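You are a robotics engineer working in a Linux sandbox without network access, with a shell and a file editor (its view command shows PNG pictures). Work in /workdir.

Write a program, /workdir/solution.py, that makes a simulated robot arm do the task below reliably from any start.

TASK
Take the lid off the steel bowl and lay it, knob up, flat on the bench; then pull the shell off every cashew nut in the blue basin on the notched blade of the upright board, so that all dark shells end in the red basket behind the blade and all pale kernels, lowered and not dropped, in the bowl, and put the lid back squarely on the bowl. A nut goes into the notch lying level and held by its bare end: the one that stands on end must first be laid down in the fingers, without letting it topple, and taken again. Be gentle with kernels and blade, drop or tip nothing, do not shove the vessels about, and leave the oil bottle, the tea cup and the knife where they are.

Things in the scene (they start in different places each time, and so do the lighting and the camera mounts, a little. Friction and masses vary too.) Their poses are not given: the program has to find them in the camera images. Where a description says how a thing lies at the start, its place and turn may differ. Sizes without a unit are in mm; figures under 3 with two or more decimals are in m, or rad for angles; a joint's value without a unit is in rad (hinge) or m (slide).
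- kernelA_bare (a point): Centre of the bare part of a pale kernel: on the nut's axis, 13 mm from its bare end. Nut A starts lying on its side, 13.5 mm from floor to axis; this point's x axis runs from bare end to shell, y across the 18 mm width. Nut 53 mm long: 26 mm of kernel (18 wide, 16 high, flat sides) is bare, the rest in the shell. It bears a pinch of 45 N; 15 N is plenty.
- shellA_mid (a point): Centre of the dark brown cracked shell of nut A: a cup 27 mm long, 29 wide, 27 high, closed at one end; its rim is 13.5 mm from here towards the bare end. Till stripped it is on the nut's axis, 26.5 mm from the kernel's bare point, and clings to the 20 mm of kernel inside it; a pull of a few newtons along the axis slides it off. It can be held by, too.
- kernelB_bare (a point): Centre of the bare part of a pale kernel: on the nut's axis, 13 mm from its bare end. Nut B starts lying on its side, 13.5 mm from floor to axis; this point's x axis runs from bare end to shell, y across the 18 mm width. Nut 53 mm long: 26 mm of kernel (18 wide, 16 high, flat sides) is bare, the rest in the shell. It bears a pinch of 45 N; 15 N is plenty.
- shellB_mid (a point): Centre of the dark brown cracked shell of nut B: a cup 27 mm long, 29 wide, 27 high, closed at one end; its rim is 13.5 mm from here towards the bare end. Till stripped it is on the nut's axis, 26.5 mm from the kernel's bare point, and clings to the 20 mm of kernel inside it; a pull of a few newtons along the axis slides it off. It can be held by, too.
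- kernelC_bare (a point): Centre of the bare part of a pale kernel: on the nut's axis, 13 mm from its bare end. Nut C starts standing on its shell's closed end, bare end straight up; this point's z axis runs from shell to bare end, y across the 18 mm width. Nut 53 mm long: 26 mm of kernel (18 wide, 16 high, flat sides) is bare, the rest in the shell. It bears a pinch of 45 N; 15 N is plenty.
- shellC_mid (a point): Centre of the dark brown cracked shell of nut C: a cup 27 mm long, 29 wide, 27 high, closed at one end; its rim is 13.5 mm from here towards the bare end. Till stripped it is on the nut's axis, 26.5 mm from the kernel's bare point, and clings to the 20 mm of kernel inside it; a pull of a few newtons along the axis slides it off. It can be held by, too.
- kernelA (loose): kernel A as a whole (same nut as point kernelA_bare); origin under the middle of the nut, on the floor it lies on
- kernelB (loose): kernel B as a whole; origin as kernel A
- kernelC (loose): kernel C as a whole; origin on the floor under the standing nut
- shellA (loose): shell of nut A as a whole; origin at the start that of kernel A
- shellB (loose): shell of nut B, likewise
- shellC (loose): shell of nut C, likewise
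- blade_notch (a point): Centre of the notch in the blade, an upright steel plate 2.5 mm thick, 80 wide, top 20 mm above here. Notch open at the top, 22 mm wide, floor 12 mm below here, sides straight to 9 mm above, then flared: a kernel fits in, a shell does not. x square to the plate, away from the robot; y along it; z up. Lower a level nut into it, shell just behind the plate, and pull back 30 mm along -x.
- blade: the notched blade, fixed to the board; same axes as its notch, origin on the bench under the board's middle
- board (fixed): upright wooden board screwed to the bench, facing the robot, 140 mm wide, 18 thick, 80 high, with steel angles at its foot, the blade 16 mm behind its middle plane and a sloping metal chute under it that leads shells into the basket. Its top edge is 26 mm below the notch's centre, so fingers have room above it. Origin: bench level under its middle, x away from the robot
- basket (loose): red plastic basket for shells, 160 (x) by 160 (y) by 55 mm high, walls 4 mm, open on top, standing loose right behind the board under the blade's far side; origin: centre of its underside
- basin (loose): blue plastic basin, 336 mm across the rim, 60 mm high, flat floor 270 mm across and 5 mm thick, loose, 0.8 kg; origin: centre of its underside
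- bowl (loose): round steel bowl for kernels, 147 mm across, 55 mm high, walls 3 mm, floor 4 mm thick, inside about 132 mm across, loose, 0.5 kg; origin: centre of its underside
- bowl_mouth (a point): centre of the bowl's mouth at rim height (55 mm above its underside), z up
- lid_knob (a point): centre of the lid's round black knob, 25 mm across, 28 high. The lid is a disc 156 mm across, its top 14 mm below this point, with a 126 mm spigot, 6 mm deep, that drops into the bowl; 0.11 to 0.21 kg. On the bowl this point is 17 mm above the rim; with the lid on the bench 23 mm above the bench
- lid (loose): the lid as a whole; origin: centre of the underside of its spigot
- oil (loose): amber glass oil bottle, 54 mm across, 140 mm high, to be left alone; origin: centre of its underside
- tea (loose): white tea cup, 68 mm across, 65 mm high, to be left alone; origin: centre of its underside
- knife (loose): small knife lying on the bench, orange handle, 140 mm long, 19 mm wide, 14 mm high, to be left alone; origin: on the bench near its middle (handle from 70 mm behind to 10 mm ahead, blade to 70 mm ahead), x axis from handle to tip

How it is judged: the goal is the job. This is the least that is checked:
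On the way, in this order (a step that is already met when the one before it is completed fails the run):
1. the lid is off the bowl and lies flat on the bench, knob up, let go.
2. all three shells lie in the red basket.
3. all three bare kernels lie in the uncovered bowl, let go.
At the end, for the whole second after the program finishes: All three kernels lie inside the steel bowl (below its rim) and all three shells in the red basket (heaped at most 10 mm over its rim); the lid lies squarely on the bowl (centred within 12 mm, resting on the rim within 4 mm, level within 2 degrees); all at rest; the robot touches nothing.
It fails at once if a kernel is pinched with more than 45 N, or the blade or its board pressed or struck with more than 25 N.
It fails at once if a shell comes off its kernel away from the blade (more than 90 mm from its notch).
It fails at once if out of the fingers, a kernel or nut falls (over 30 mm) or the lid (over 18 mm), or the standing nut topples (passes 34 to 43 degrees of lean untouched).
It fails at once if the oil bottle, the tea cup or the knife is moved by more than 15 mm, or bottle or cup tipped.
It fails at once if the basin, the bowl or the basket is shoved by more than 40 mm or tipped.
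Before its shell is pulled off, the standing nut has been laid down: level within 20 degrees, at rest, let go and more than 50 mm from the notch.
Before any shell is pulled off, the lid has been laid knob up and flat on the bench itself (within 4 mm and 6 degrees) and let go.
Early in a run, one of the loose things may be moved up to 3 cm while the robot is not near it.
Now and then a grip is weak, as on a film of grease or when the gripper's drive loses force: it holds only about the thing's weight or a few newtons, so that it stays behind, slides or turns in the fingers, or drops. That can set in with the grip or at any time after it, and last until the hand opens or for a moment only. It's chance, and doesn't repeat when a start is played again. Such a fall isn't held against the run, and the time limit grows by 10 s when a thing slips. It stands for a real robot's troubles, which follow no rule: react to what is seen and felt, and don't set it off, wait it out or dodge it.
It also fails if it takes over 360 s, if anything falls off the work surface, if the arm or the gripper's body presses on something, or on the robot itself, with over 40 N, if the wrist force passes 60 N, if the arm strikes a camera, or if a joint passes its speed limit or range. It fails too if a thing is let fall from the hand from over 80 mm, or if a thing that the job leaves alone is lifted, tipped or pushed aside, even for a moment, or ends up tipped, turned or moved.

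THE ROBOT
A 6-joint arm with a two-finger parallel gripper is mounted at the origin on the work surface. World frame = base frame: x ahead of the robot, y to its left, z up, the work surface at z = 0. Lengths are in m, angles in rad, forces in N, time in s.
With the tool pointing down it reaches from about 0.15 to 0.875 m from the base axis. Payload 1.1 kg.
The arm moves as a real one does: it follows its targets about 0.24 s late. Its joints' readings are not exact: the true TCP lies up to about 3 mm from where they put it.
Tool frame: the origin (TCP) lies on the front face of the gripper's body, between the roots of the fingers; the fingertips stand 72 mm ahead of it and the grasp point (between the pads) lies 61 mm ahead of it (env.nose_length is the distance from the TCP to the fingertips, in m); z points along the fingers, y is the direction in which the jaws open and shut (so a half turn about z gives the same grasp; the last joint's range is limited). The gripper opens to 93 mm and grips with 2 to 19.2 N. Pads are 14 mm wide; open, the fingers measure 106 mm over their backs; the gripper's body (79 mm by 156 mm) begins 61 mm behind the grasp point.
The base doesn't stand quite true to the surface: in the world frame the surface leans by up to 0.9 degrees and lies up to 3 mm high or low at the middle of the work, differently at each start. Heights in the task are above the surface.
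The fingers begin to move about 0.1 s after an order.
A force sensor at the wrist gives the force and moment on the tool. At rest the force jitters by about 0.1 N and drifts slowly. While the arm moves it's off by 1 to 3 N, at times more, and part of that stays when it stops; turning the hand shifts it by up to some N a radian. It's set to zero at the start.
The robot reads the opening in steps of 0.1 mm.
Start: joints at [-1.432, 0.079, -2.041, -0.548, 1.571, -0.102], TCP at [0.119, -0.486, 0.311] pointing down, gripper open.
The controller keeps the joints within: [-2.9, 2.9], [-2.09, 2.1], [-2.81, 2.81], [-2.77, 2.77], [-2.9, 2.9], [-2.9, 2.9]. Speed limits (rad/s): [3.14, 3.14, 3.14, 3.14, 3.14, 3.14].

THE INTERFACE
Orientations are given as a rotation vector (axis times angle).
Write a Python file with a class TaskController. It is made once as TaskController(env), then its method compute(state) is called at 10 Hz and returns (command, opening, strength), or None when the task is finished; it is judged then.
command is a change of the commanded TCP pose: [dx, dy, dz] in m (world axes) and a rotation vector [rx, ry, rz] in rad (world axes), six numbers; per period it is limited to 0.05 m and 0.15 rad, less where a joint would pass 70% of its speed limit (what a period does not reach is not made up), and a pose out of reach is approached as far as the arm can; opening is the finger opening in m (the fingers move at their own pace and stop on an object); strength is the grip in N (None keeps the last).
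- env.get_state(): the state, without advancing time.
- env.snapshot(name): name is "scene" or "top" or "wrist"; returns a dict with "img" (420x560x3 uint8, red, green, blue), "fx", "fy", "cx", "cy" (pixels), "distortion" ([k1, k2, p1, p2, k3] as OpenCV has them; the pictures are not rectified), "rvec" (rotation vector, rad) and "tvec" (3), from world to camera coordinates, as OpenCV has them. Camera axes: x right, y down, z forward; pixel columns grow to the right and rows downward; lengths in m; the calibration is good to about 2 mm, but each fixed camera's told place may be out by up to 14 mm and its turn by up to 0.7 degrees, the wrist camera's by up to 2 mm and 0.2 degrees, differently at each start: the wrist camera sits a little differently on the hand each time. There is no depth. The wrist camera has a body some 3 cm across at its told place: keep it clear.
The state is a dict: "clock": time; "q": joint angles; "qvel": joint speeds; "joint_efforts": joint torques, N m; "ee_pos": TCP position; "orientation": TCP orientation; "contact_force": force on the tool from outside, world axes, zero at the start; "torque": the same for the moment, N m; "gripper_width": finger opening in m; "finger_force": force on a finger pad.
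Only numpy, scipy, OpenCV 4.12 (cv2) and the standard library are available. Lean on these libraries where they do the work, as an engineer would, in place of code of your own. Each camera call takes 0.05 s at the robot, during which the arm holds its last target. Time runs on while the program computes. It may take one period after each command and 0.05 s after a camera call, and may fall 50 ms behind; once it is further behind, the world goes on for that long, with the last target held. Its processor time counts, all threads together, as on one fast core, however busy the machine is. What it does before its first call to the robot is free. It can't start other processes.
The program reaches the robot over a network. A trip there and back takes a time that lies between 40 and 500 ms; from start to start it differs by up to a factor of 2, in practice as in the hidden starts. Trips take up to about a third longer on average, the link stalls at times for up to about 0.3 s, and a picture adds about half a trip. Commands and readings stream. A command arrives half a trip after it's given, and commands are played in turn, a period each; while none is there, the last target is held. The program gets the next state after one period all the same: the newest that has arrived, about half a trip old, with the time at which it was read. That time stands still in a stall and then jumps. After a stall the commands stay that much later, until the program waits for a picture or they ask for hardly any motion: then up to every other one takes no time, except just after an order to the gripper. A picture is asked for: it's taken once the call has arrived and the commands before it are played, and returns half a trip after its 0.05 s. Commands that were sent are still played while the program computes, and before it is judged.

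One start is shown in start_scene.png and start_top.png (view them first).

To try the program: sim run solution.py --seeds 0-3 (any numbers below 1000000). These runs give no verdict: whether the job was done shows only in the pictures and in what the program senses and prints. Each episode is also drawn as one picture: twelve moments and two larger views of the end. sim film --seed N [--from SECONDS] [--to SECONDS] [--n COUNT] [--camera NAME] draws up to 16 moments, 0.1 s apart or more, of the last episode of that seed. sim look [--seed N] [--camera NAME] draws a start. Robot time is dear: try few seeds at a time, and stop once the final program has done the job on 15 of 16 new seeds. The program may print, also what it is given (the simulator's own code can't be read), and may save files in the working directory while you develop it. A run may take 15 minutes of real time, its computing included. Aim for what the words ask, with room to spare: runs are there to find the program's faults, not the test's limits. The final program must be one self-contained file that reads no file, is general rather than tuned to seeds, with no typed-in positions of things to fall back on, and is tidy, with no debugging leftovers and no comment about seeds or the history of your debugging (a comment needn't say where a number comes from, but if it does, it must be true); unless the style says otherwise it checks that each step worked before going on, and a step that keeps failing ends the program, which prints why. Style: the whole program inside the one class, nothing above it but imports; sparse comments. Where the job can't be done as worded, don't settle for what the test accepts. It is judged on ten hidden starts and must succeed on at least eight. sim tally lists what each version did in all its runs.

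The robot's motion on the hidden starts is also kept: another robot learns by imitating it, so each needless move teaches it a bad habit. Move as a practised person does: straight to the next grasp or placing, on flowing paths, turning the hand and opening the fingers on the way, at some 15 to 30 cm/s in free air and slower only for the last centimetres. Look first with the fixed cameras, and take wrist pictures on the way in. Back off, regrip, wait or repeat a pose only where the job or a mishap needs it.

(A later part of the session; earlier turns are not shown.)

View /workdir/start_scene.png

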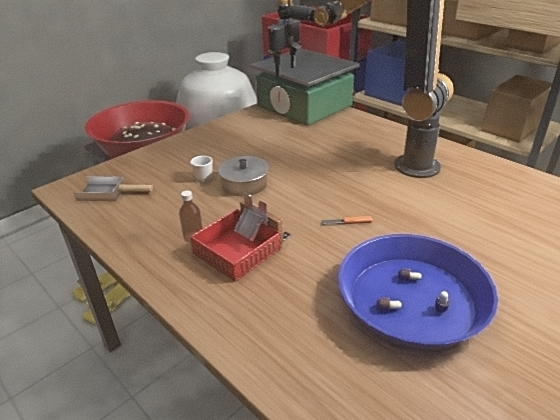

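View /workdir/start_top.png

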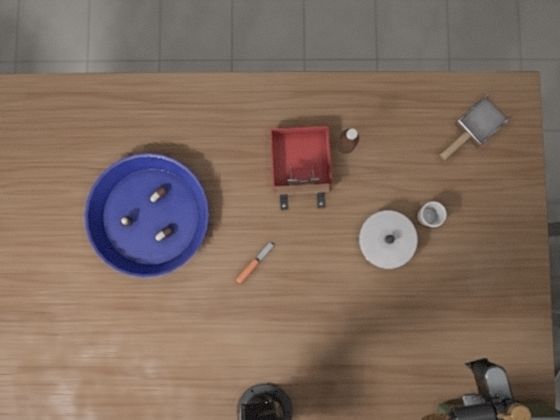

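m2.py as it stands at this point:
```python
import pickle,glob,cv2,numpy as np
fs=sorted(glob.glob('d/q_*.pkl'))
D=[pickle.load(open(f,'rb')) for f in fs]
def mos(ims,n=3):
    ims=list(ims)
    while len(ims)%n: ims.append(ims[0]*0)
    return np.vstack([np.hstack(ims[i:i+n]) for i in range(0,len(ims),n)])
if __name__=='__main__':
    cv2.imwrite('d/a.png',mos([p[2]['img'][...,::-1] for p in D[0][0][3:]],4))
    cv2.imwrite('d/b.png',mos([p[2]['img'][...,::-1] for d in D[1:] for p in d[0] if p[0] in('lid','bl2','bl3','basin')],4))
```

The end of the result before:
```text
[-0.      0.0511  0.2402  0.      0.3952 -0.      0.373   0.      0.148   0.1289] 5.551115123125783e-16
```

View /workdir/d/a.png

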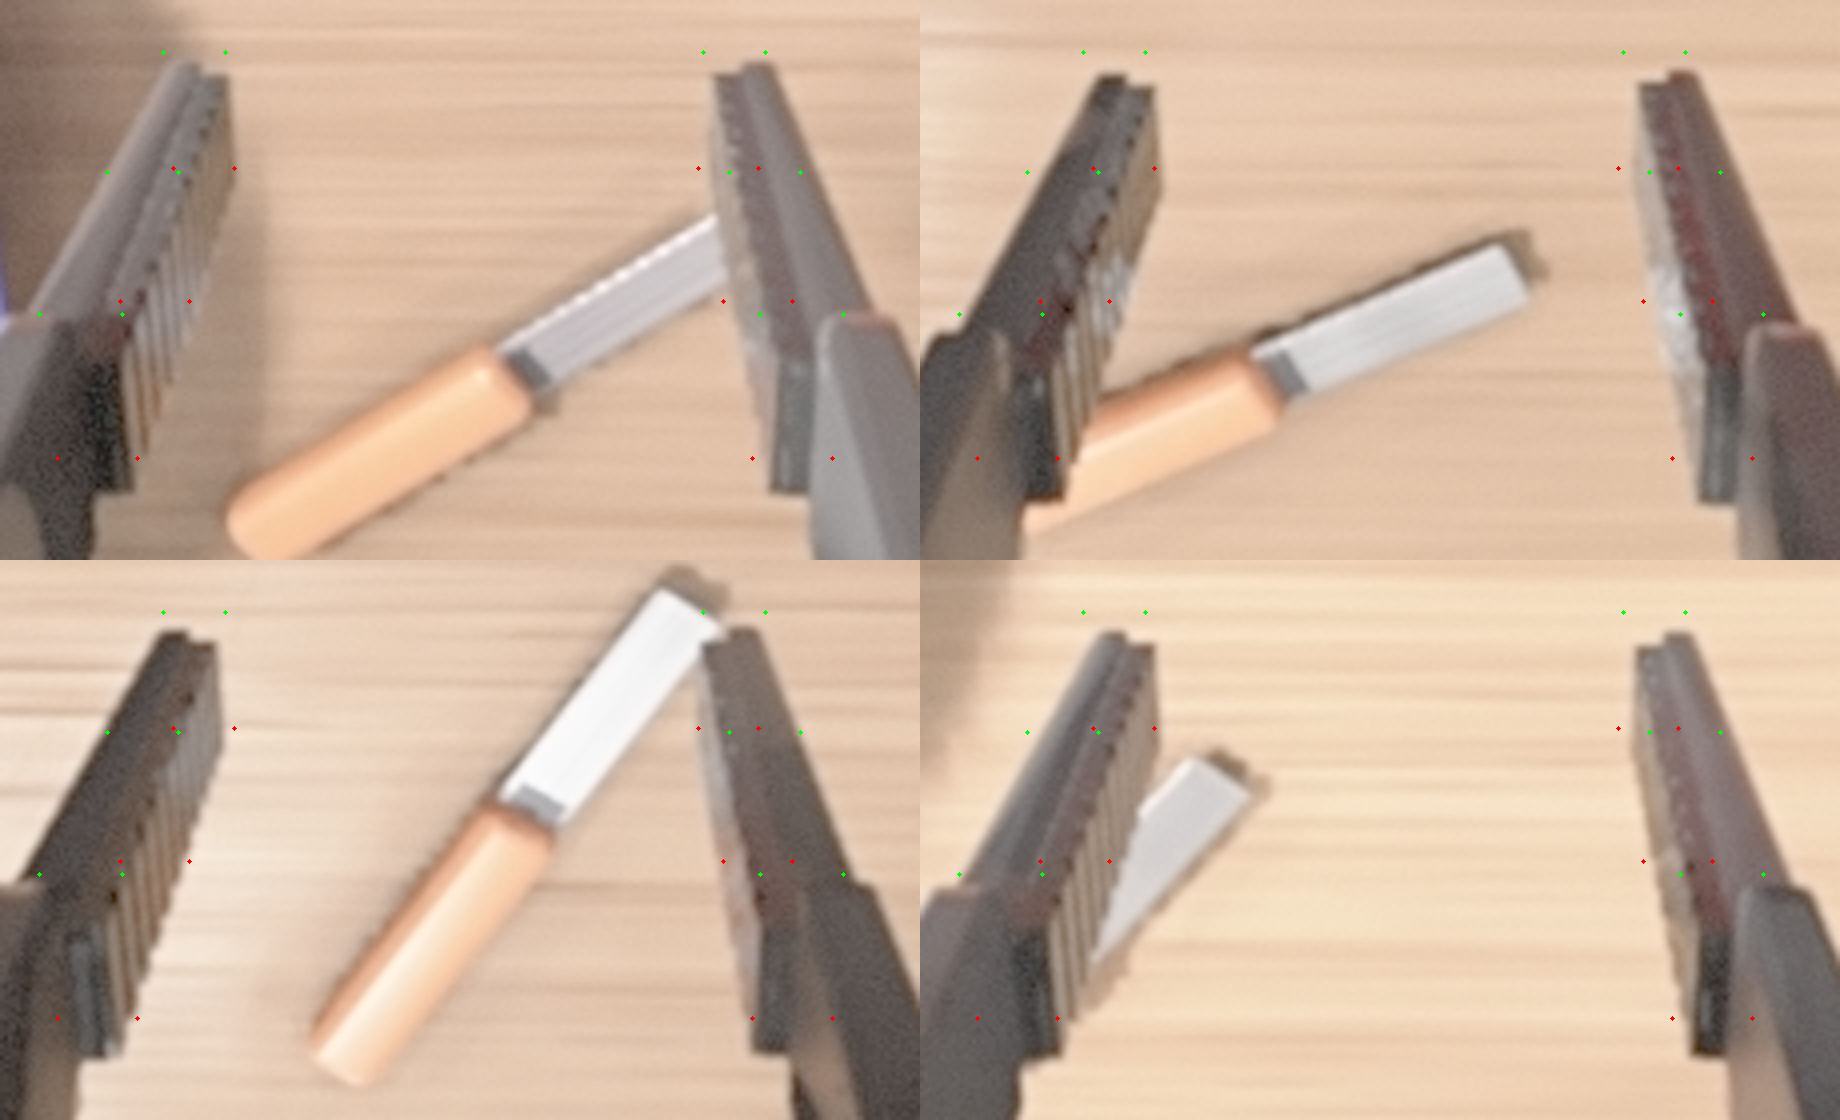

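```bash
cd /workdir; cat > vis.py <<'E'
import itertools
from types import SimpleNamespace

import cv2
import numpy as np
from scipy.optimize import least_squares
from scipy.spatial.transform import Rotation


class TaskController:
    GRASP_DEPTH = 0.0654   # TCP to the point of the pads that is steered, 7 mm behind the tips
    LID_RADIUS = 0.0776
    # Rings of a nut in mm: distance from the bare end, radius, share of the kernel's sideways bend.
    KERNEL = np.array([[0, 1.5, 1], [1, 4.2, 1], [3, 6.5, 1], [6, 8.1, .9], [10, 8.5, .65],
                       [18, 8.5, .2], [26, 8.2, 0]])
    SHELL = np.array([[26, 14, 0], [33, 14.3, 0], [42, 13.3, 0], [48, 10.8, 0], [51.5, 7.5, 0], [53, 4, 0]])
    # Edges of the +y finger in mm: x, distance from the pad's face, z.
    FINGER_EDGES = np.array([[[-7, 0, 68], [-7, 0, 35]], [[5, 0, 71], [-6, 0, 71]],
                             [[7, 9.5, 38], [6, 5.5, 70]], [[6, 5, 72.4], [6, 3, 72.4]],
                             [[6, 2, 71], [6, .5, 71]]], float)
    COLOUR = np.array([[.15, .7, -.5], [.15, -.7, -.2], [.15, 0, .7]])
    BRIGHTER = np.full((3, 1), 1 / 3)
    LESS_BLUE = np.array([[0.], [0.], [-1.]])

    # ---- pictures

    def make_view(self, shot):
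        K = np.array([[shot["fx"], 0, shot["cx"]], [0, shot["fy"], shot["cy"]], [0, 0, 1]])
        rot = Rotation.from_rotvec(shot["rvec"]).as_matrix()
        img = cv2.undistort(shot["img"], K, np.asarray(shot["distortion"])).astype(np.float32)
        hidden = np.ones(img.shape[:2], np.uint8)
        hidden[6:-6, 6:-6] = 0
        return SimpleNamespace(img=img, rot=rot, KR=K @ rot, eye=-rot.T @ shot["tvec"], hidden=hidden)

    def attach_to_hand(self, view, width):
        view.axes = view.rot.T @ self.camera_axes.T
        view.tcp = view.eye - view.axes @ self.camera_place
        view.eye = view.eye + view.axes @ self.camera_shift
        view.width = width
        for side in (1, -1):
            corners = [(x, side * (width / 2 + y), z) for z, thick, half in ((.074, .008, .009), (.01, .022, .013))
                       for x in (-half, half) for y in (-.001, thick)]
            self.hide(view, view.tcp + corners @ view.axes.T)
        return view

    def hide(self, view, points):
        cv2.fillConvexPoly(view.hidden, cv2.convexHull(self.project(view, points).astype(np.int32)), 1)

    @staticmethod
    def project(view, points):
        rays = (points - view.eye) @ view.KR.T
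        return rays[..., :2] / np.maximum(rays[..., 2:], 1e-3)

    @staticmethod
    def at_height(view, pixel, z):
        ray = np.linalg.solve(view.KR, [*pixel, 1])
        return view.eye + ray * (z - view.eye[2]) / ray[2]

    @staticmethod
    def sample(img, pixels, outside=0):
        flat = pixels.reshape(-1, pixels.shape[-2], 2).astype(np.float32)
        values = cv2.remap(img, flat, None, cv2.INTER_LINEAR, borderValue=outside)
        return values.reshape(pixels.shape[:-1] + img.shape[2:])

    def plan_view(self, view, centre, half, step):
        """The picture resampled on the level plane through centre, and each cell's place."""
        ticks = np.arange(-half, half, step)
        places = centre + np.stack(np.meshgrid(ticks, ticks, [0], indexing="ij"), -1)[:, :, 0]
        return self.sample(view.img, self.project(view, places)), places

    @staticmethod
    def turn(yaw, pitch=0.0):
        return Rotation.from_euler("ZY", [yaw, pitch]).as_matrix()

    # ---- fitting outlines to edges

    def fit(self, views, outline, place, guess, spread, tint, reaches, start=None):
        """Move a model until its outline lies on image edges; returns the pose and the share on edges."""
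        guess, spread = np.array(guess, float), np.array(spread, float)
        pose = guess if start is None else start
        for reach in reaches:
            steps = np.arange(-reach - 1, reach + 1.1, 0.5)
            matches = []
            for view in views:
                local, normals = outline(view, pose)
                pixels = self.project(view, place(view, pose, local))
                seen = self.sample(view.hidden, pixels, 1) == 0
                if seen.sum() < 8:
                    continue
                local, normals, pixels = local[seen], normals[seen], pixels[seen]
                profile = self.sample(view.img, pixels[:, None] + steps[:, None] * normals[:, None]) @ tint
                slope = profile[:, 4:] - profile[:, :-4]
                slope = slope[..., 0].clip(0) if tint.shape[1] == 1 else np.linalg.norm(slope, axis=2)
                slope = slope * np.exp(-0.4 * (steps[2:-2] / reach) ** 2)
                peak = slope.max(1, keepdims=True) + 1e-6
                near = np.abs(steps[2:-2] - steps[2:-2][slope.argmax(1), None]) <= 1.5
                mass = (slope - 0.6 * peak).clip(0) * near + 1e-9 * near
                offset = mass @ steps[2:-2] / mass.sum(1)
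                matches.append((view, local, normals, (pixels * normals).sum(1) + offset,
                                np.minimum(peak[:, 0] / 15, 1)))
            if not matches:
                return guess, 0.0
            weight = np.concatenate([m[4] for m in matches])

            def misses(p):
                return np.concatenate([(self.project(v, place(v, p, local)) * normals).sum(1) - edge
                                       for v, local, normals, edge, _ in matches])

            def residuals(p):
                miss = misses(p)
                return np.r_[0.5 * weight * miss / np.sqrt(1 + (miss / (0.4 * reach)) ** 2) ** 0.75,
                             (p - guess) / spread]

            pose = least_squares(residuals, pose, x_scale=spread, max_nfev=4).x
        return pose, float(np.mean((np.abs(misses(pose)) < 1.2) & (weight > 0.5)))

    def edge_outline(self, view, edges, place, pose, spacing):
        """Points along straight edges, with normals to the right of each edge in the picture."""
        counts = np.maximum(2, np.linalg.norm(edges[:, 1] - edges[:, 0], axis=1) / spacing).astype(int)
        local = np.vstack([np.linspace(a, b, n) for (a, b), n in zip(edges, counts)])
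        ends = self.project(view, place(view, pose, edges.reshape(-1, 3))).reshape(-1, 2, 2)
        along = np.repeat(ends[:, 1] - ends[:, 0], counts, axis=0)
        return local, along[:, ::-1] * [-1, 1] / np.linalg.norm(along, axis=1, keepdims=True)

    def finger_offset(self, view):
        """Where the fingers are seen, less where the camera's told place puts them, in tool axes."""
        right = self.FINGER_EDGES / 1000 + [0, view.width / 2, 0]
        edges = np.vstack([right[:, ::-1], right[:, :] * [1, -1, 1]])[:, ::-1]
        clear = SimpleNamespace(**{**vars(view), "hidden": np.zeros_like(view.hidden)})

        def place(v, p, local):
            return v.tcp + (local + p) @ v.axes.T

        return self.fit([clear], lambda v, p: self.edge_outline(v, edges, place, p, 0.001), place,
                        np.zeros(3), [0.0015] * 3, self.BRIGHTER, (7, 4, 2, 2))

    def fit_circle(self, views, guess, radius, spread, reaches):
        angles = np.linspace(0, 2 * np.pi, 90, endpoint=False)
        ring = radius * np.c_[np.cos(angles), np.sin(angles), 0 * angles]

        def outline(view, p):
            pixels = self.project(view, p + ring)
            along = np.roll(pixels, 1, 0) - np.roll(pixels, -1, 0)
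            return ring, along[:, ::-1] * [1, -1] / np.linalg.norm(along, axis=1, keepdims=True)

        return self.fit(views, outline, lambda v, p, local: p + local, guess, spread, self.COLOUR, reaches)

    # ---- lid

    def spot_lid(self, view, around, half):
        """The grey disc with a dark middle, near the given place and at its height."""
        step = 0.003
        img, places = self.plan_view(view, around, half + 0.1, step)
        value = img.max(2) + 1
        saturation = (1 - img.min(2) / value) * (value > 1)
        radius = np.hypot(*np.mgrid[-30:31, -30:31]) * step

        def mean(layer, inner, outer):
            ring = ((radius >= inner) & (radius < outer)).astype(np.float32)
            return cv2.filter2D(layer, -1, ring / ring.sum())

        score = (mean(saturation, .080, .088) - mean(saturation, .066, .075) - mean(saturation, .03, .066)
                 + 0.3 * (1 - mean(value, 0, .012) / mean(value, .03, .066)))
        score[np.abs(places - around).max(2) > half] = -1
        best = np.unravel_index(score.argmax(), score.shape)
        return places[best] if score[best] > 0.1 else None

    # ---- blade

    def blade_edges(self):
        """Rims of the blade's two top faces and of the notch floor, then its flanks, from the notch's centre."""
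        t, edges = 0.00125, []
        for a, b, z in ((-.04, -.016, .02), (.016, .04, .02), (-.011, .011, -.012)):
            corners = [(t, a, z), (t, b, z), (-t, b, z), (-t, a, z)]
            edges += [(corners[i], corners[(i + 1) % 4]) for i in range(4 if z > 0 else 3) if z > 0 or i != 1]
        return np.array(edges)

    def place_rigid(self, view, pose, local):
        return pose[:3] + local @ self.turn(pose[3]).T

    def fit_blade(self, views, guess, spread, reaches):
        edges = self.blade_edges()
        return self.fit(views, lambda v, p: self.edge_outline(v, edges, self.place_rigid, p, 0.0012),
                        self.place_rigid, guess, spread, self.LESS_BLUE, reaches)

    def spot_blade(self, view, guess):
        """Search round the guess for the blade's two bright top faces."""
        step = 0.0007
        img, places = self.plan_view(view, guess[:3] + [0, 0, 0.02], 0.085, step)
        blue = np.log(img[..., 2] + 30)
        grid = np.dstack(np.mgrid[-22:23, -70:71]) * step
        slant = (guess[:2] - view.eye[:2]) / (view.eye[2] - guess[2])
        best = (-np.inf, None)
        for yaw in guess[3] + np.arange(-0.15, 0.151, 0.025):
            x, y = np.moveaxis(grid @ self.turn(yaw)[:2, :2], 2, 0)
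            y = np.abs(y)
            face = (np.abs(x) < .0013) & (y > .016) & (y < .04)
            beside = (np.abs(x) < .0038) & (y > .012) & (y < .044) & ~face
            score = cv2.filter2D(blue, -1, (face / face.sum() - beside / beside.sum()).astype(np.float32))
            score[np.abs(places[..., :2] - guess[:2]).max(2) > 0.035] = -1
            cell = np.unravel_index(score.argmax(), score.shape)
            best = max(best, (score[cell], np.r_[places[cell][:2], guess[2], yaw]), key=lambda b: b[0])
        return best[1]

    # ---- nuts: a pose is the shell rim's centre, yaw, pitch and the kernel's bend along y and z

    def nut_points(self, rings):
        angles = np.linspace(0, 2 * np.pi, 24, endpoint=False)
        return np.array([((x - 26) / 1000, r * np.cos(a) / 1000, r * np.sin(a) / 1000, bend)
                         for x, r, bend in rings for a in angles])

    def place_nut(self, view, pose, local):
        return pose[:3] + (local[:, :3] + local[:, 3:] * [0, pose[5], pose[6]]) @ self.turn(*pose[3:5]).T

    def nut_outline(self, view, pose):
        parts = []
        for points in (self.kernel_points, self.shell_points):
            pixels = self.project(view, self.place_nut(view, pose, points)).astype(np.float32)
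            order = cv2.convexHull(pixels, returnPoints=False)[:, 0]
            order = np.r_[order, order[0]]
            sides = np.diff(pixels[order], axis=0)
            length = np.r_[0, np.cumsum(np.linalg.norm(sides, axis=1))]
            spots = np.interp(np.linspace(0, length[-1], 48, endpoint=False), length, np.arange(len(order)))
            i, share = spots.astype(int), spots[:, None] % 1
            normals = sides[:, ::-1] * [1, -1] / (np.diff(length)[:, None] + 1e-9)
            parts.append(SimpleNamespace(
                local=points[order[i]] * (1 - share) + points[order[i + 1]] * share, normals=normals[i],
                pixels=pixels[order[i]] + sides[i] * share, sides=normals, limits=(normals * pixels[order[:-1]]).sum(1)))
        kernel, shell = parts
        shell_in_front = (view.eye - pose[:3]) @ self.turn(*pose[3:5])[:, 0] > 0
        kernel_keep = (kernel.pixels @ shell.sides.T - shell.limits).max(1) > 2
        shell_keep = (shell.pixels @ kernel.sides.T - kernel.limits).max(1) > 2
        if shell_in_front:
            shell_keep[:] = True
        else:
            kernel_keep |= kernel.local[:, 0] < -0.008
        return (np.vstack([kernel.local[kernel_keep], shell.local[shell_keep]]),
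                np.vstack([kernel.normals[kernel_keep], shell.normals[shell_keep]]))

    def fit_nut(self, views, guess, spread, reaches=(8, 4, 2.5), start=None):
        return self.fit(views, self.nut_outline, self.place_nut, guess, spread, self.COLOUR, reaches, start)
E
cat > t0.py <<'E'
from m2 import *
from vis import *
import time
np.set_printoptions(precision=4,suppress=True,linewidth=170)
def P(d,t): return [p for p in d[0] if p[0]==t][0]
def mk():
    T=TaskController(); T.camera_place=np.array([.08433,.0071,-.0702]); T.camera_axes=Rotation.from_rotvec([-0.2559,-0.2543,1.5553]).as_matrix(); T.camera_shift=np.zeros(3)
    T.kernel_points=T.nut_points(T.KERNEL);T.shell_points=T.nut_points(T.SHELL); return T
def V(T,d,t):
    p=P(d,t); v=T.make_view(p[2])
    return T.attach_to_hand(v,p[3]['gripper_width']) if p[1]=='wrist' else v
def draw(T,v,pts,s=3,half=(60,60),c=None):
    px=T.project(v,pts); c=px.mean(0) if c is None else c
    im=cv2.resize(cv2.getRectSubPix(v.img.astype('uint8'),(2*half[0],2*half[1]),tuple(map(float,c))),None,fx=s,fy=s,interpolation=cv2.INTER_CUBIC)[...,::-1].copy()
    for u in (px-c+half)*s-.5: cv2.circle(im,tuple(np.round(u).astype(int)),1,(0,255,0),-1)
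    return im
if __name__=='__main__':
  out=[]
  for d in D:
    T=mk()
    E=[]
    for t in('start','lid_mv','lid','lid2','bl1','bl2','basin','fing'):
        t0=time.time();e,q=T.finger_offset(V(T,d,t)); print('  ',t,e*1e3,round(q,2),round(time.time()-t0,3)); E.append(e)
    T.camera_shift=-np.median(E,0)
    top=V(T,d,'top'); l=T.spot_lid(top,np.array([.45,0,.058]),.5); print('top lid',l)
    vs=[]
    for t in('lid_mv','lid','lid2'):
        v=V(T,d,t); g=T.spot_lid(v,l,.06); vs.append(v); print(t,g,T.fit_circle([v],g,T.LID_RADIUS,[.01]*3,(8,4,2)))
    top=d[0][1][2]; hsv=cv2.cvtColor(top['img'],cv2.COLOR_RGB2HSV); tv=V(T,d,'top')
    n,lab,st,c=cv2.connectedComponentsWithStats((((hsv[...,0]>172)|(hsv[...,0]<4))&(hsv[...,1]>130)).astype('uint8'))
    pts=np.array([T.at_height(tv,u,.055)[:2] for u in cv2.convexHull(np.argwhere(lab==1+st[1:,4].argmax())[:,::-1].copy())[:,0]],'f4')
    c,sz,a=cv2.minAreaRect(pts); yaw=(np.radians(a)+np.pi/4)%(np.pi/2)-np.pi/4
    g=np.r_[np.array(c)-.075*np.array([np.cos(yaw),np.sin(yaw)]),.106,yaw]; print('basket',g,sz)
    vs=[]
    for t in('bl1','bl2mv','bl2','bl3'):
        v=V(T,d,t); t0=time.time(); b=T.spot_blade(v,g); t1=time.time(); p,q=T.fit_blade([v],b,[.01,.01,.006,.1],(4,2.5,2)); vs.append(v); print(t,b,p,round(q,2),round(t1-t0,3),round(time.time()-t1,3))
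    p,q=T.fit_blade(vs,p,[.01,.01,.006,.1],(4,2.5,2)); print('all',p,q)
    for v in (vs[0],vs[2],vs[3]): out.append(draw(T,v,T.place_rigid(v,p,T.edge_outline(v,T.blade_edges(),T.place_rigid,p,.003)[0]),3,(110,40)))
  cv2.imwrite('d/a.png',mos(out,3))
E
python3 t0.py
```

View /workdir/d/a.png

```text
   start [ 0.4521  0.8235 -1.4407] 0.82 0.012
   lid_mv [-0.0892  0.7803 -0.9583] 0.81 0.009
   lid [-0.0671  0.7806 -1.0205] 0.82 0.008
   lid2 [ 0.0395  0.769  -1.0272] 0.78 0.008
   bl1 [ 0.0935  0.7971 -1.0168] 0.79 0.008
   bl2 [-0.0033  0.7963 -1.0455] 0.67 0.008
   basin [ 0.0529  0.8203 -0.9908] 0.75 0.008
   fing [-0.4308  0.8094 -0.3476] 0.76 0.008
top lid [ 0.468 -0.285  0.058]
lid_mv [ 0.467 -0.277  0.058] (array([ 0.4669, -0.2738,  0.0528]), 1.0)
lid [ 0.467 -0.277  0.058] (array([ 0.467 , -0.2737,  0.0526]), 1.0)
lid2 [ 0.467 -0.277  0.058] (array([ 0.4669, -0.2734,  0.0525]), 1.0)
basket [ 0.5988 -0.0337  0.106   0.0495] (0.15379557013511658, 0.14754493534564972)
bl1 [ 0.5971 -0.0305  0.106   0.0745] [ 0.5976 -0.0301  0.1093  0.0549] 0.88 0.076 0.006
bl2mv [ 0.5971 -0.0277  0.106   0.0495] [ 0.5978 -0.0272  0.1093  0.0548] 0.85 0.076 0.006
bl2 [ 0.5971 -0.0277  0.106   0.0495] [ 0.5977 -0.0264  0.1088  0.0557] 0.9 0.075 0.006
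bl3 [ 0.5971 -0.0277  0.106   0.0495] [ 0.5972 -0.0278  0.1071  0.0582] 0.88 0.073 0.005
all [ 0.5972 -0.028   0.1067  0.0559] 0.8695652173913043
   start [-0.7847  1.3872 -1.2448] 0.78 0.007
   lid_mv [-0.9109  1.3867 -0.7498] 0.78 0.007
   lid [-1.0269  1.3756 -1.025 ] 0.78 0.007
   lid2 [-1.0782  1.3786 -1.5031] 0.74 0.007
   bl1 [-0.9715  1.4137 -1.0894] 0.81 0.007
   bl2 [-0.9456  1.382  -1.1111] 0.71 0.007
   basin [-0.5021  1.5051 -1.6385] 0.62 0.007
   fing [-0.9008  1.5201 -0.9517] 0.69 0.007
top lid [ 0.474 -0.309  0.058]
lid_mv [ 0.467 -0.31   0.058] (array([ 0.466 , -0.3104,  0.0584]), 1.0)
lid [ 0.464 -0.31   0.058] (array([ 0.4661, -0.3104,  0.0584]), 1.0)
lid2 [ 0.464 -0.31   0.058] (array([ 0.4661, -0.3102,  0.0581]), 1.0)
basket [ 0.6201  0.0006  0.106  -0.1514] (0.15415430068969727, 0.15106597542762756)
bl1 [ 0.61   -0.0039  0.106  -0.1514] [ 0.6105 -0.0047  0.1077 -0.1498] 0.85 0.073 0.006
bl2mv [ 0.6107 -0.0004  0.106  -0.1514] [ 0.6104 -0.0003  0.1057 -0.1453] 0.89 0.074 0.006
bl2 [ 0.61   -0.0025  0.106  -0.1514] [ 0.6104 -0.0021  0.1065 -0.143 ] 0.84 0.079 0.007
bl3 [ 0.6107 -0.0011  0.106  -0.1514] [ 0.61   -0.002   0.1047 -0.1452] 0.85 0.079 0.007
all [ 0.6106 -0.0022  0.1071 -0.145 ] 0.8729166666666667
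   start [-0.2626 -0.4641 -1.1431] 0.79 0.009
   lid_mv [-0.5223 -0.5112 -0.9316] 0.79 0.009
   lid [-0.5349 -0.5209 -0.9078] 0.77 0.009
   lid2 [-0.527  -0.53   -0.7842] 0.78 0.009
   bl1 [-0.4645 -0.4964 -1.0921] 0.74 0.009
   bl2 [-0.481  -0.4929 -1.1575] 0.77 0.009
   basin [-0.8163 -0.6826 -1.0627] 0.55 0.009
   fing [-0.997  -0.4786 -0.8931] 0.78 0.009
top lid [ 0.51  -0.294  0.058]
lid_mv [ 0.518 -0.316  0.058] (array([ 0.5185, -0.3176,  0.0575]), 1.0)
lid [ 0.518 -0.316  0.058] (array([ 0.5185, -0.3176,  0.0577]), 1.0)
lid2 [ 0.518 -0.316  0.058] (array([ 0.5186, -0.3174,  0.0577]), 1.0)
basket [ 0.5983 -0.0116  0.106   0.1196] (0.15080808103084564, 0.1503753662109375)
bl1 [ 0.6092 -0.0336  0.106   0.1196] [ 0.6092 -0.0332  0.104   0.1094] 0.91 0.08 0.007
bl2mv [ 0.6099 -0.0329  0.106   0.1196] [ 0.6092 -0.0332  0.1034  0.1085] 0.93 0.084 0.006
bl2 [ 0.6099 -0.0329  0.106   0.1196] [ 0.6089 -0.033   0.1019  0.1097] 0.9 0.082 0.006
bl3 [ 0.6099 -0.0322  0.106   0.0946] [ 0.6093 -0.0332  0.1037  0.1089] 0.91 0.082 0.007
all [ 0.6092 -0.0331  0.1032  0.109 ] 0.9112903225806451
   start [-0.8688  1.2076 -0.7582] 0.75 0.01
   lid_mv [-1.0281  1.1857 -0.9247] 0.77 0.009
   lid [-1.0675  1.168  -0.8989] 0.8 0.009
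   lid2 [-1.0074  1.1648 -0.8602] 0.73 0.009
   bl1 [-1.2701  1.0834 -0.6091] 0.81 0.009
   bl2 [-1.2572  1.1001 -0.7508] 0.79 0.008
   basin [-0.8938  1.2119 -0.9436] 0.61 0.008
   fing [-1.1327  1.2114 -0.9076] 0.81 0.008
top lid [ 0.576 -0.261  0.058]
lid_mv [ 0.563 -0.265  0.058] (array([ 0.5615, -0.2633,  0.0543]), 1.0)
lid [ 0.563 -0.265  0.058] (array([ 0.5614, -0.2633,  0.0543]), 1.0)
lid2 [ 0.563 -0.265  0.058] (array([ 0.5616, -0.2627,  0.0536]), 1.0)
basket [ 0.6153 -0.0519  0.106   0.0737] (0.15155978500843048, 0.14946249127388)
bl1 [ 0.6003 -0.0578  0.106   0.0737] [ 0.6    -0.0579  0.1049  0.0666] 0.87 0.081 0.007
bl2mv [ 0.6003 -0.0564  0.106   0.0737] [ 0.6003 -0.0567  0.1053  0.0644] 0.71 0.081 0.007
bl2 [ 0.6003 -0.0592  0.106   0.0737] [ 0.5997 -0.0592  0.1041  0.0639] 0.8 0.086 0.007
bl3 [ 0.6003 -0.0592  0.106   0.0737] [ 0.5997 -0.0586  0.1048  0.0679] 0.85 0.086 0.007
all [ 0.6002 -0.0585  0.1057  0.0645] 0.8185483870967742
   start [0.5661 0.8104 0.8232] 0.81 0.009
   lid_mv [0.2197 0.7697 0.8326] 0.79 0.009
   lid [0.2427 0.77   0.8545] 0.78 0.009
   lid2 [0.2649 0.7724 0.6303] 0.76 0.009
   bl1 [0.2855 0.7852 0.7073] 0.78 0.009
   bl2 [0.3939 0.8154 0.6198] 0.74 0.01
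   basin [ 0.2538  0.8048 -0.5208] 0.64 0.01
   fing [0.4474 0.8672 0.5924] 0.8 0.01
top lid [ 0.486 -0.309  0.058]
lid_mv [ 0.494 -0.313  0.058] (array([ 0.4944, -0.3148,  0.0605]), 1.0)
lid [ 0.494 -0.313  0.058] (array([ 0.4944, -0.3148,  0.0607]), 1.0)
lid2 [ 0.494 -0.313  0.058] (array([ 0.4944, -0.3146,  0.0608]), 0.975609756097561)
basket [ 0.5462 -0.0074  0.106   0.1589] (0.14968019723892212, 0.153676837682724)
bl1 [ 0.5578 -0.0133  0.106   0.1589] [ 0.5574 -0.0127  0.1063  0.1704] 0.94 0.086 0.007
bl2mv [ 0.5578 -0.0126  0.106   0.1839] [ 0.5574 -0.0126  0.1058  0.1712] 0.93 0.085 0.007
bl2 [ 0.5571 -0.0126  0.106   0.1839] [ 0.5569 -0.0123  0.1043  0.1739] 0.82 0.084 0.007
bl3 [ 0.5578 -0.0147  0.106   0.1839] [ 0.557  -0.0168  0.1012  0.1768] 0.86 0.088 0.006
all [ 0.5577 -0.0146  0.1062  0.1733] 0.8608870967741935
```

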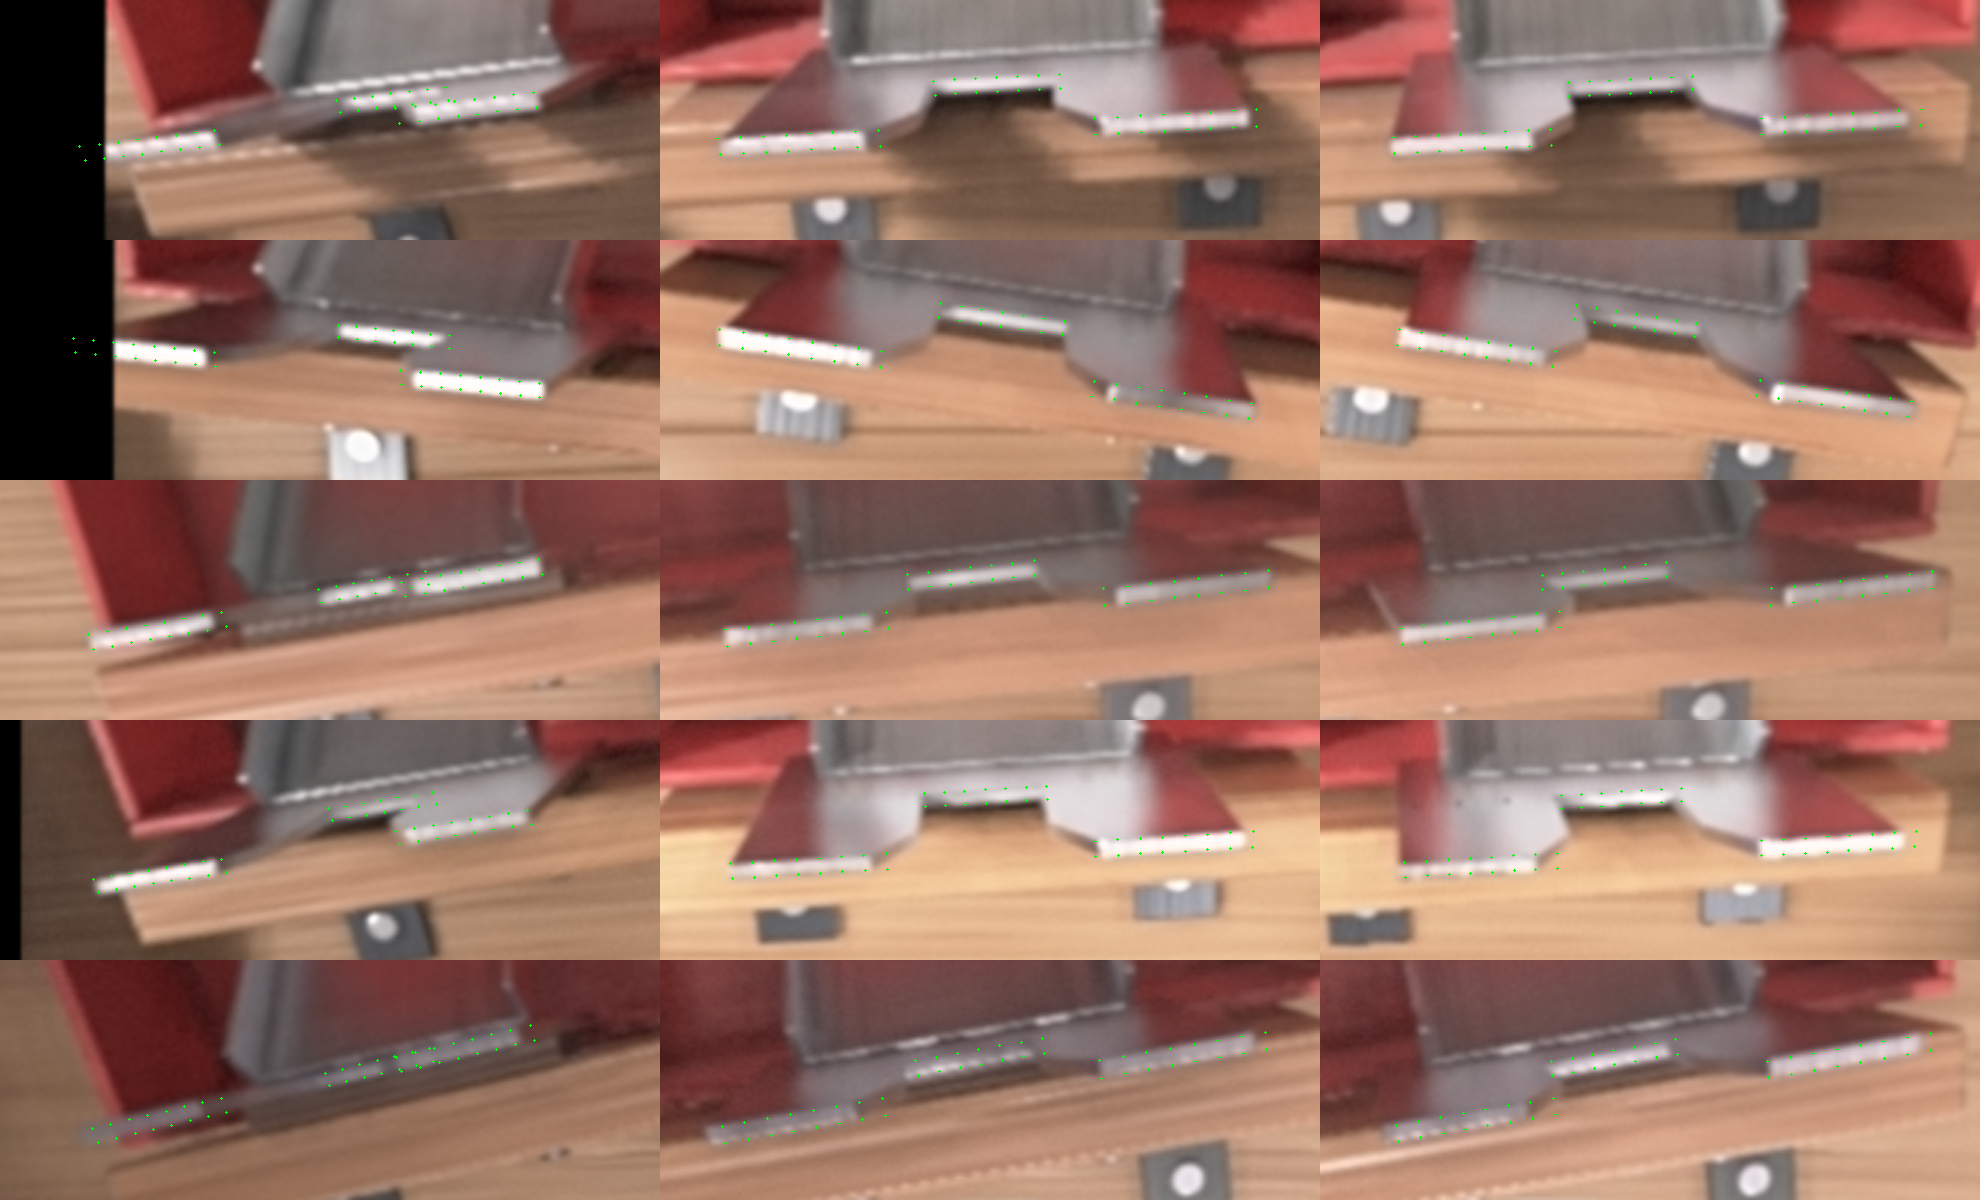

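```bash
cd /workdir; sed -i 's/(-.04, -.016, .02), (.016, .04, .02)/(-.04, -.018, .02), (.018, .04, .02)/; s/(y > .016) \& (y < .04)/(y > .018) \& (y < .04)/; s/counts = np.maximum(2,/counts = np.maximum(5,/; s/np.linspace(a, b, n) for/np.linspace(a, b, n + 2)[1:-1] for/; /slant = /d' vis.py
cat >> vis.py <<'E'

    def spot_nuts(self, view, floor, half):
        """Rough poses of the nuts within half of floor, best first: pale ends next to brown shells."""
        img, places = self.plan_view(view, floor + [0, 0, 0.0135], half, 0.0015)
        hidden = self.sample(view.hidden, self.project(view, places), 1) > 0
        r, g, b = np.moveaxis(view.img + 10, 2, 0)
        pale = ((g / b - 0.96) / 0.06).clip(0, 1) * ((1.17 - r / g) / 0.08).clip(0, 1) * (g / 130).clip(0, 1)
        brown = ((r / g - 1.08) / 0.1).clip(0, 1) * ((1.9 - r / g) / 0.2).clip(0, 1) * (b / r < 1.25)
        layers = np.dstack([pale, brown]).astype(np.float32) * (view.hidden == 0)[..., None]
        return layers
E
cat > t1.py <<'E'
from t0 import *
out=[];T=mk()
for d in D:
  for t in('top','basin','basin2'):
    v=V(T,d,t); L=T.spot_nuts(v,np.array([.5,.3,0]),.1); im=np.dstack([L[...,0],L[...,0],L[...,1]])*255
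    if t=='top': im=cv2.resize(im[140:320,40:280],(560,420))
    out.append(cv2.resize(im,None,fx=.6,fy=.6))
cv2.imwrite('d/a.png',mos(out,6))
E
python3 t1.py; python3 t0.py | grep -E "^(bl|all)"
```

View /workdir/d/a.png

```text
bl1 [ 0.5971 -0.0291  0.106   0.0745] [ 0.5969 -0.0279  0.1045  0.0546] 0.94 0.095 0.008
bl2mv [ 0.5971 -0.0277  0.106   0.0495] [ 0.5967 -0.0275  0.1045  0.0545] 0.99 0.09 0.007
bl2 [ 0.5971 -0.0277  0.106   0.0495] [ 0.5965 -0.0273  0.1041  0.0554] 1.0 0.091 0.007
bl3 [ 0.5964 -0.027   0.106   0.0495] [ 0.5962 -0.0273  0.1036  0.0579] 0.98 0.089 0.007
all [ 0.5966 -0.0274  0.1042  0.0553] 0.978
bl1 [ 0.61   -0.0039  0.106  -0.1514] [ 0.6108 -0.0032  0.1081 -0.1484] 0.99 0.094 0.007
bl2mv [ 0.61   -0.0025  0.106  -0.1514] [ 0.6107 -0.0025  0.1078 -0.1434] 1.0 0.09 0.007
bl2 [ 0.61   -0.0025  0.106  -0.1514] [ 0.6107 -0.0025  0.1075 -0.1424] 0.94 0.089 0.007
bl3 [ 0.6107 -0.0011  0.106  -0.1514] [ 0.6106 -0.0026  0.1069 -0.1453] 0.95 0.09 0.007
all [ 0.6106 -0.0025  0.1073 -0.1448] 0.9675456389452333
bl1 [ 0.6092 -0.0343  0.106   0.1196] [ 0.6092 -0.0331  0.1036  0.109 ] 0.95 0.092 0.007
bl2mv [ 0.6099 -0.0329  0.106   0.1196] [ 0.6093 -0.033   0.1039  0.1085] 1.0 0.089 0.007
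bl2 [ 0.6099 -0.0329  0.106   0.1196] [ 0.6092 -0.033   0.1033  0.1098] 1.0 0.088 0.007
bl3 [ 0.6099 -0.0322  0.106   0.0946] [ 0.6093 -0.0329  0.1041  0.1093] 1.0 0.089 0.007
all [ 0.6092 -0.033   0.1034  0.1092] 0.98828125
bl1 [ 0.6003 -0.0585  0.106   0.0737] [ 0.5999 -0.0577  0.1043  0.0662] 0.97 0.091 0.007
bl2mv [ 0.6003 -0.0571  0.106   0.0737] [ 0.5997 -0.0571  0.1034  0.0645] 0.83 0.088 0.007
bl2 [ 0.6003 -0.0578  0.106   0.0737] [ 0.5995 -0.0577  0.1038  0.063 ] 0.91 0.089 0.007
bl3 [ 0.5996 -0.0564  0.106   0.0737] [ 0.5994 -0.0573  0.1043  0.0671] 0.94 0.092 0.007
all [ 0.5997 -0.0575  0.1042  0.0629] 0.900390625
bl1 [ 0.5578 -0.0126  0.106   0.1589] [ 0.5572 -0.0123  0.1063  0.1707] 0.99 0.092 0.007
bl2mv [ 0.5578 -0.0133  0.106   0.1839] [ 0.5574 -0.0126  0.1073  0.1713] 0.99 0.091 0.007
bl2 [ 0.5571 -0.0126  0.106   0.1839] [ 0.5573 -0.0126  0.107   0.174 ] 0.95 0.092 0.007
bl3 [ 0.5571 -0.0133  0.106   0.1839] [ 0.5572 -0.013   0.1063  0.1756] 0.98 0.089 0.007
all [ 0.5573 -0.0126  0.1071  0.173 ] 0.982421875
[ WARN:0@0.569] global loadsave.cpp:1063 imwrite_ Unsupported depth image for selected encoder is fallbacked to CV_8U.
```

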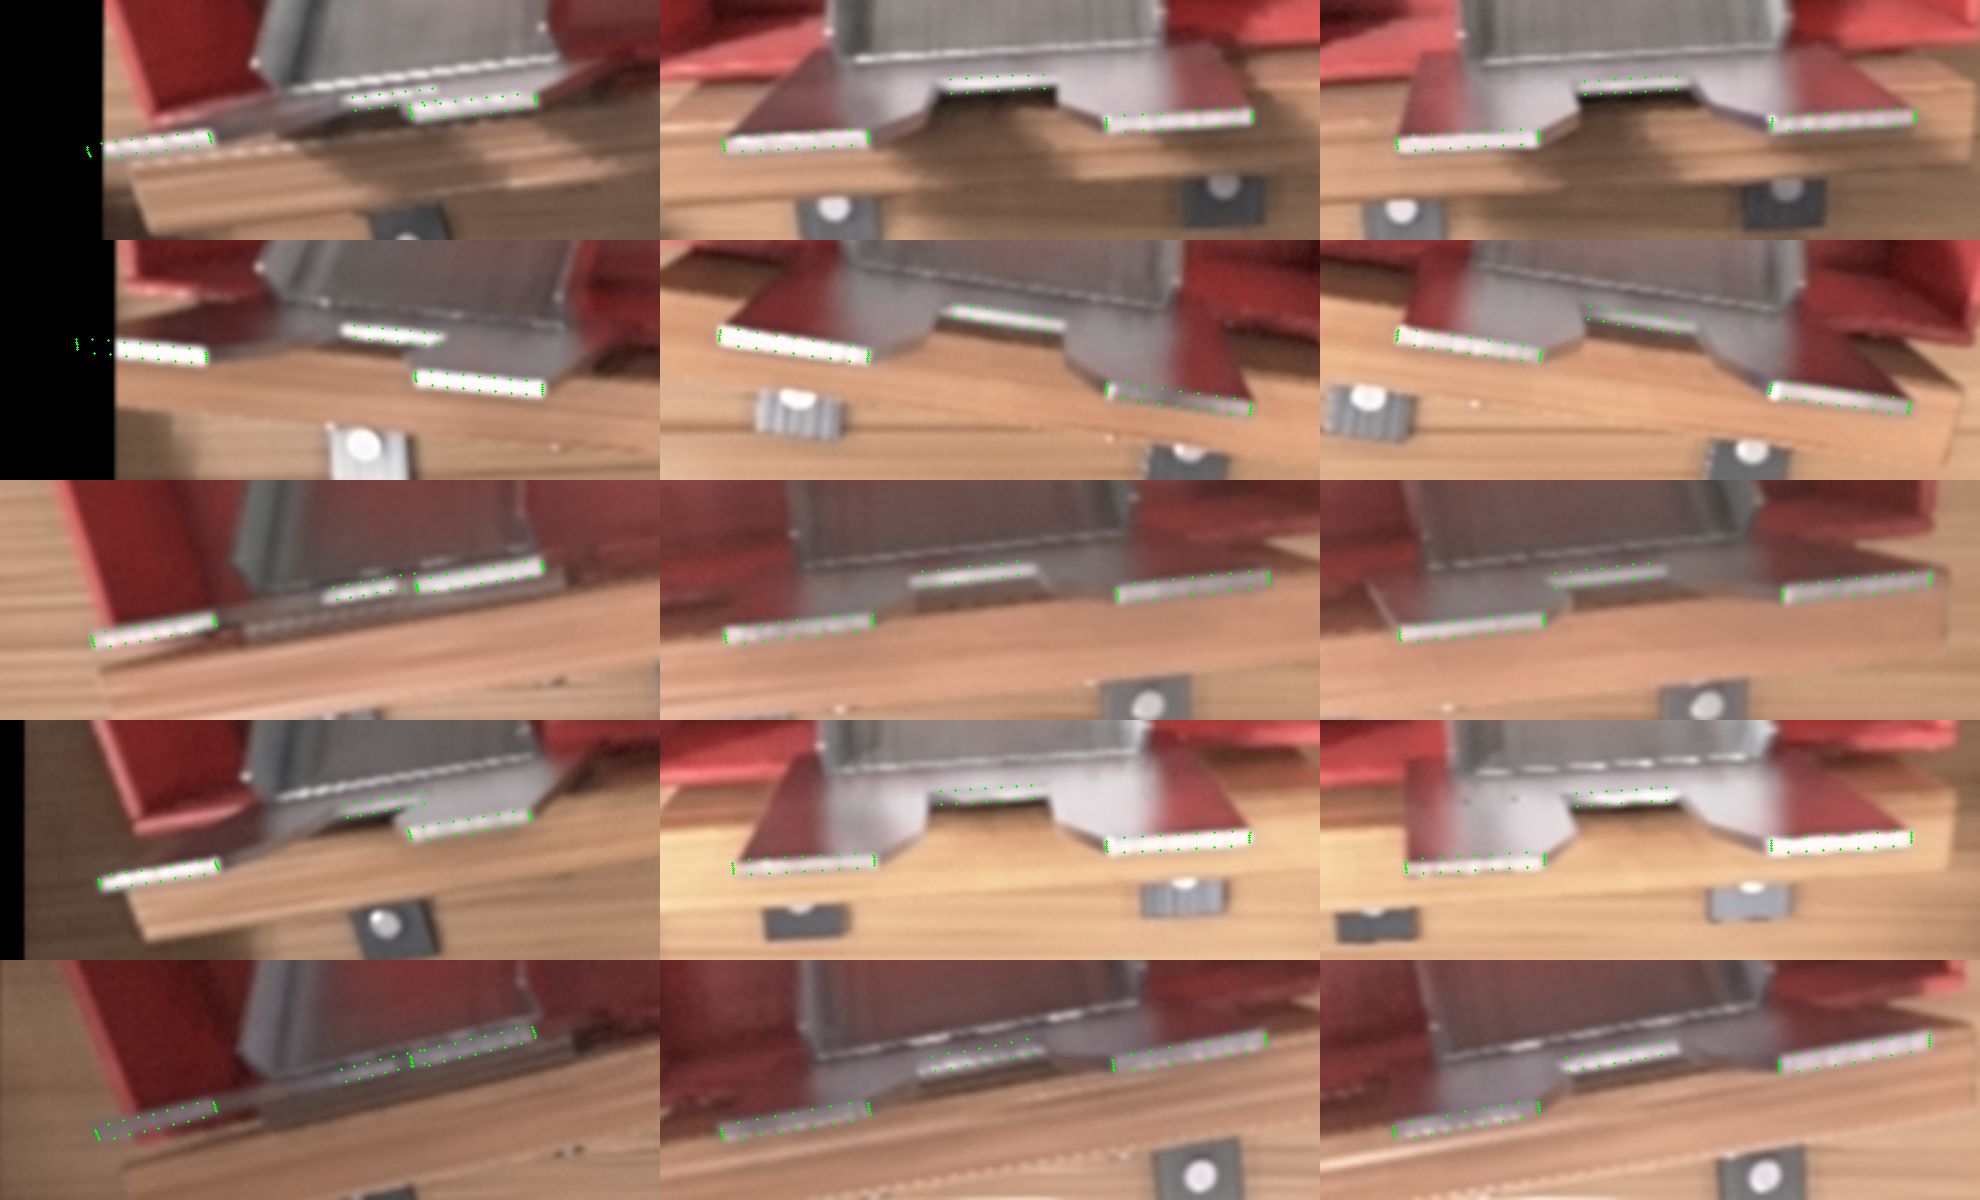

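```bash
cd /workdir; python3 t1.py
```

View /workdir/d/a.png

```text
[ WARN:0@0.385] global loadsave.cpp:1063 imwrite_ Unsupported depth image for selected encoder is fallbacked to CV_8U.
```

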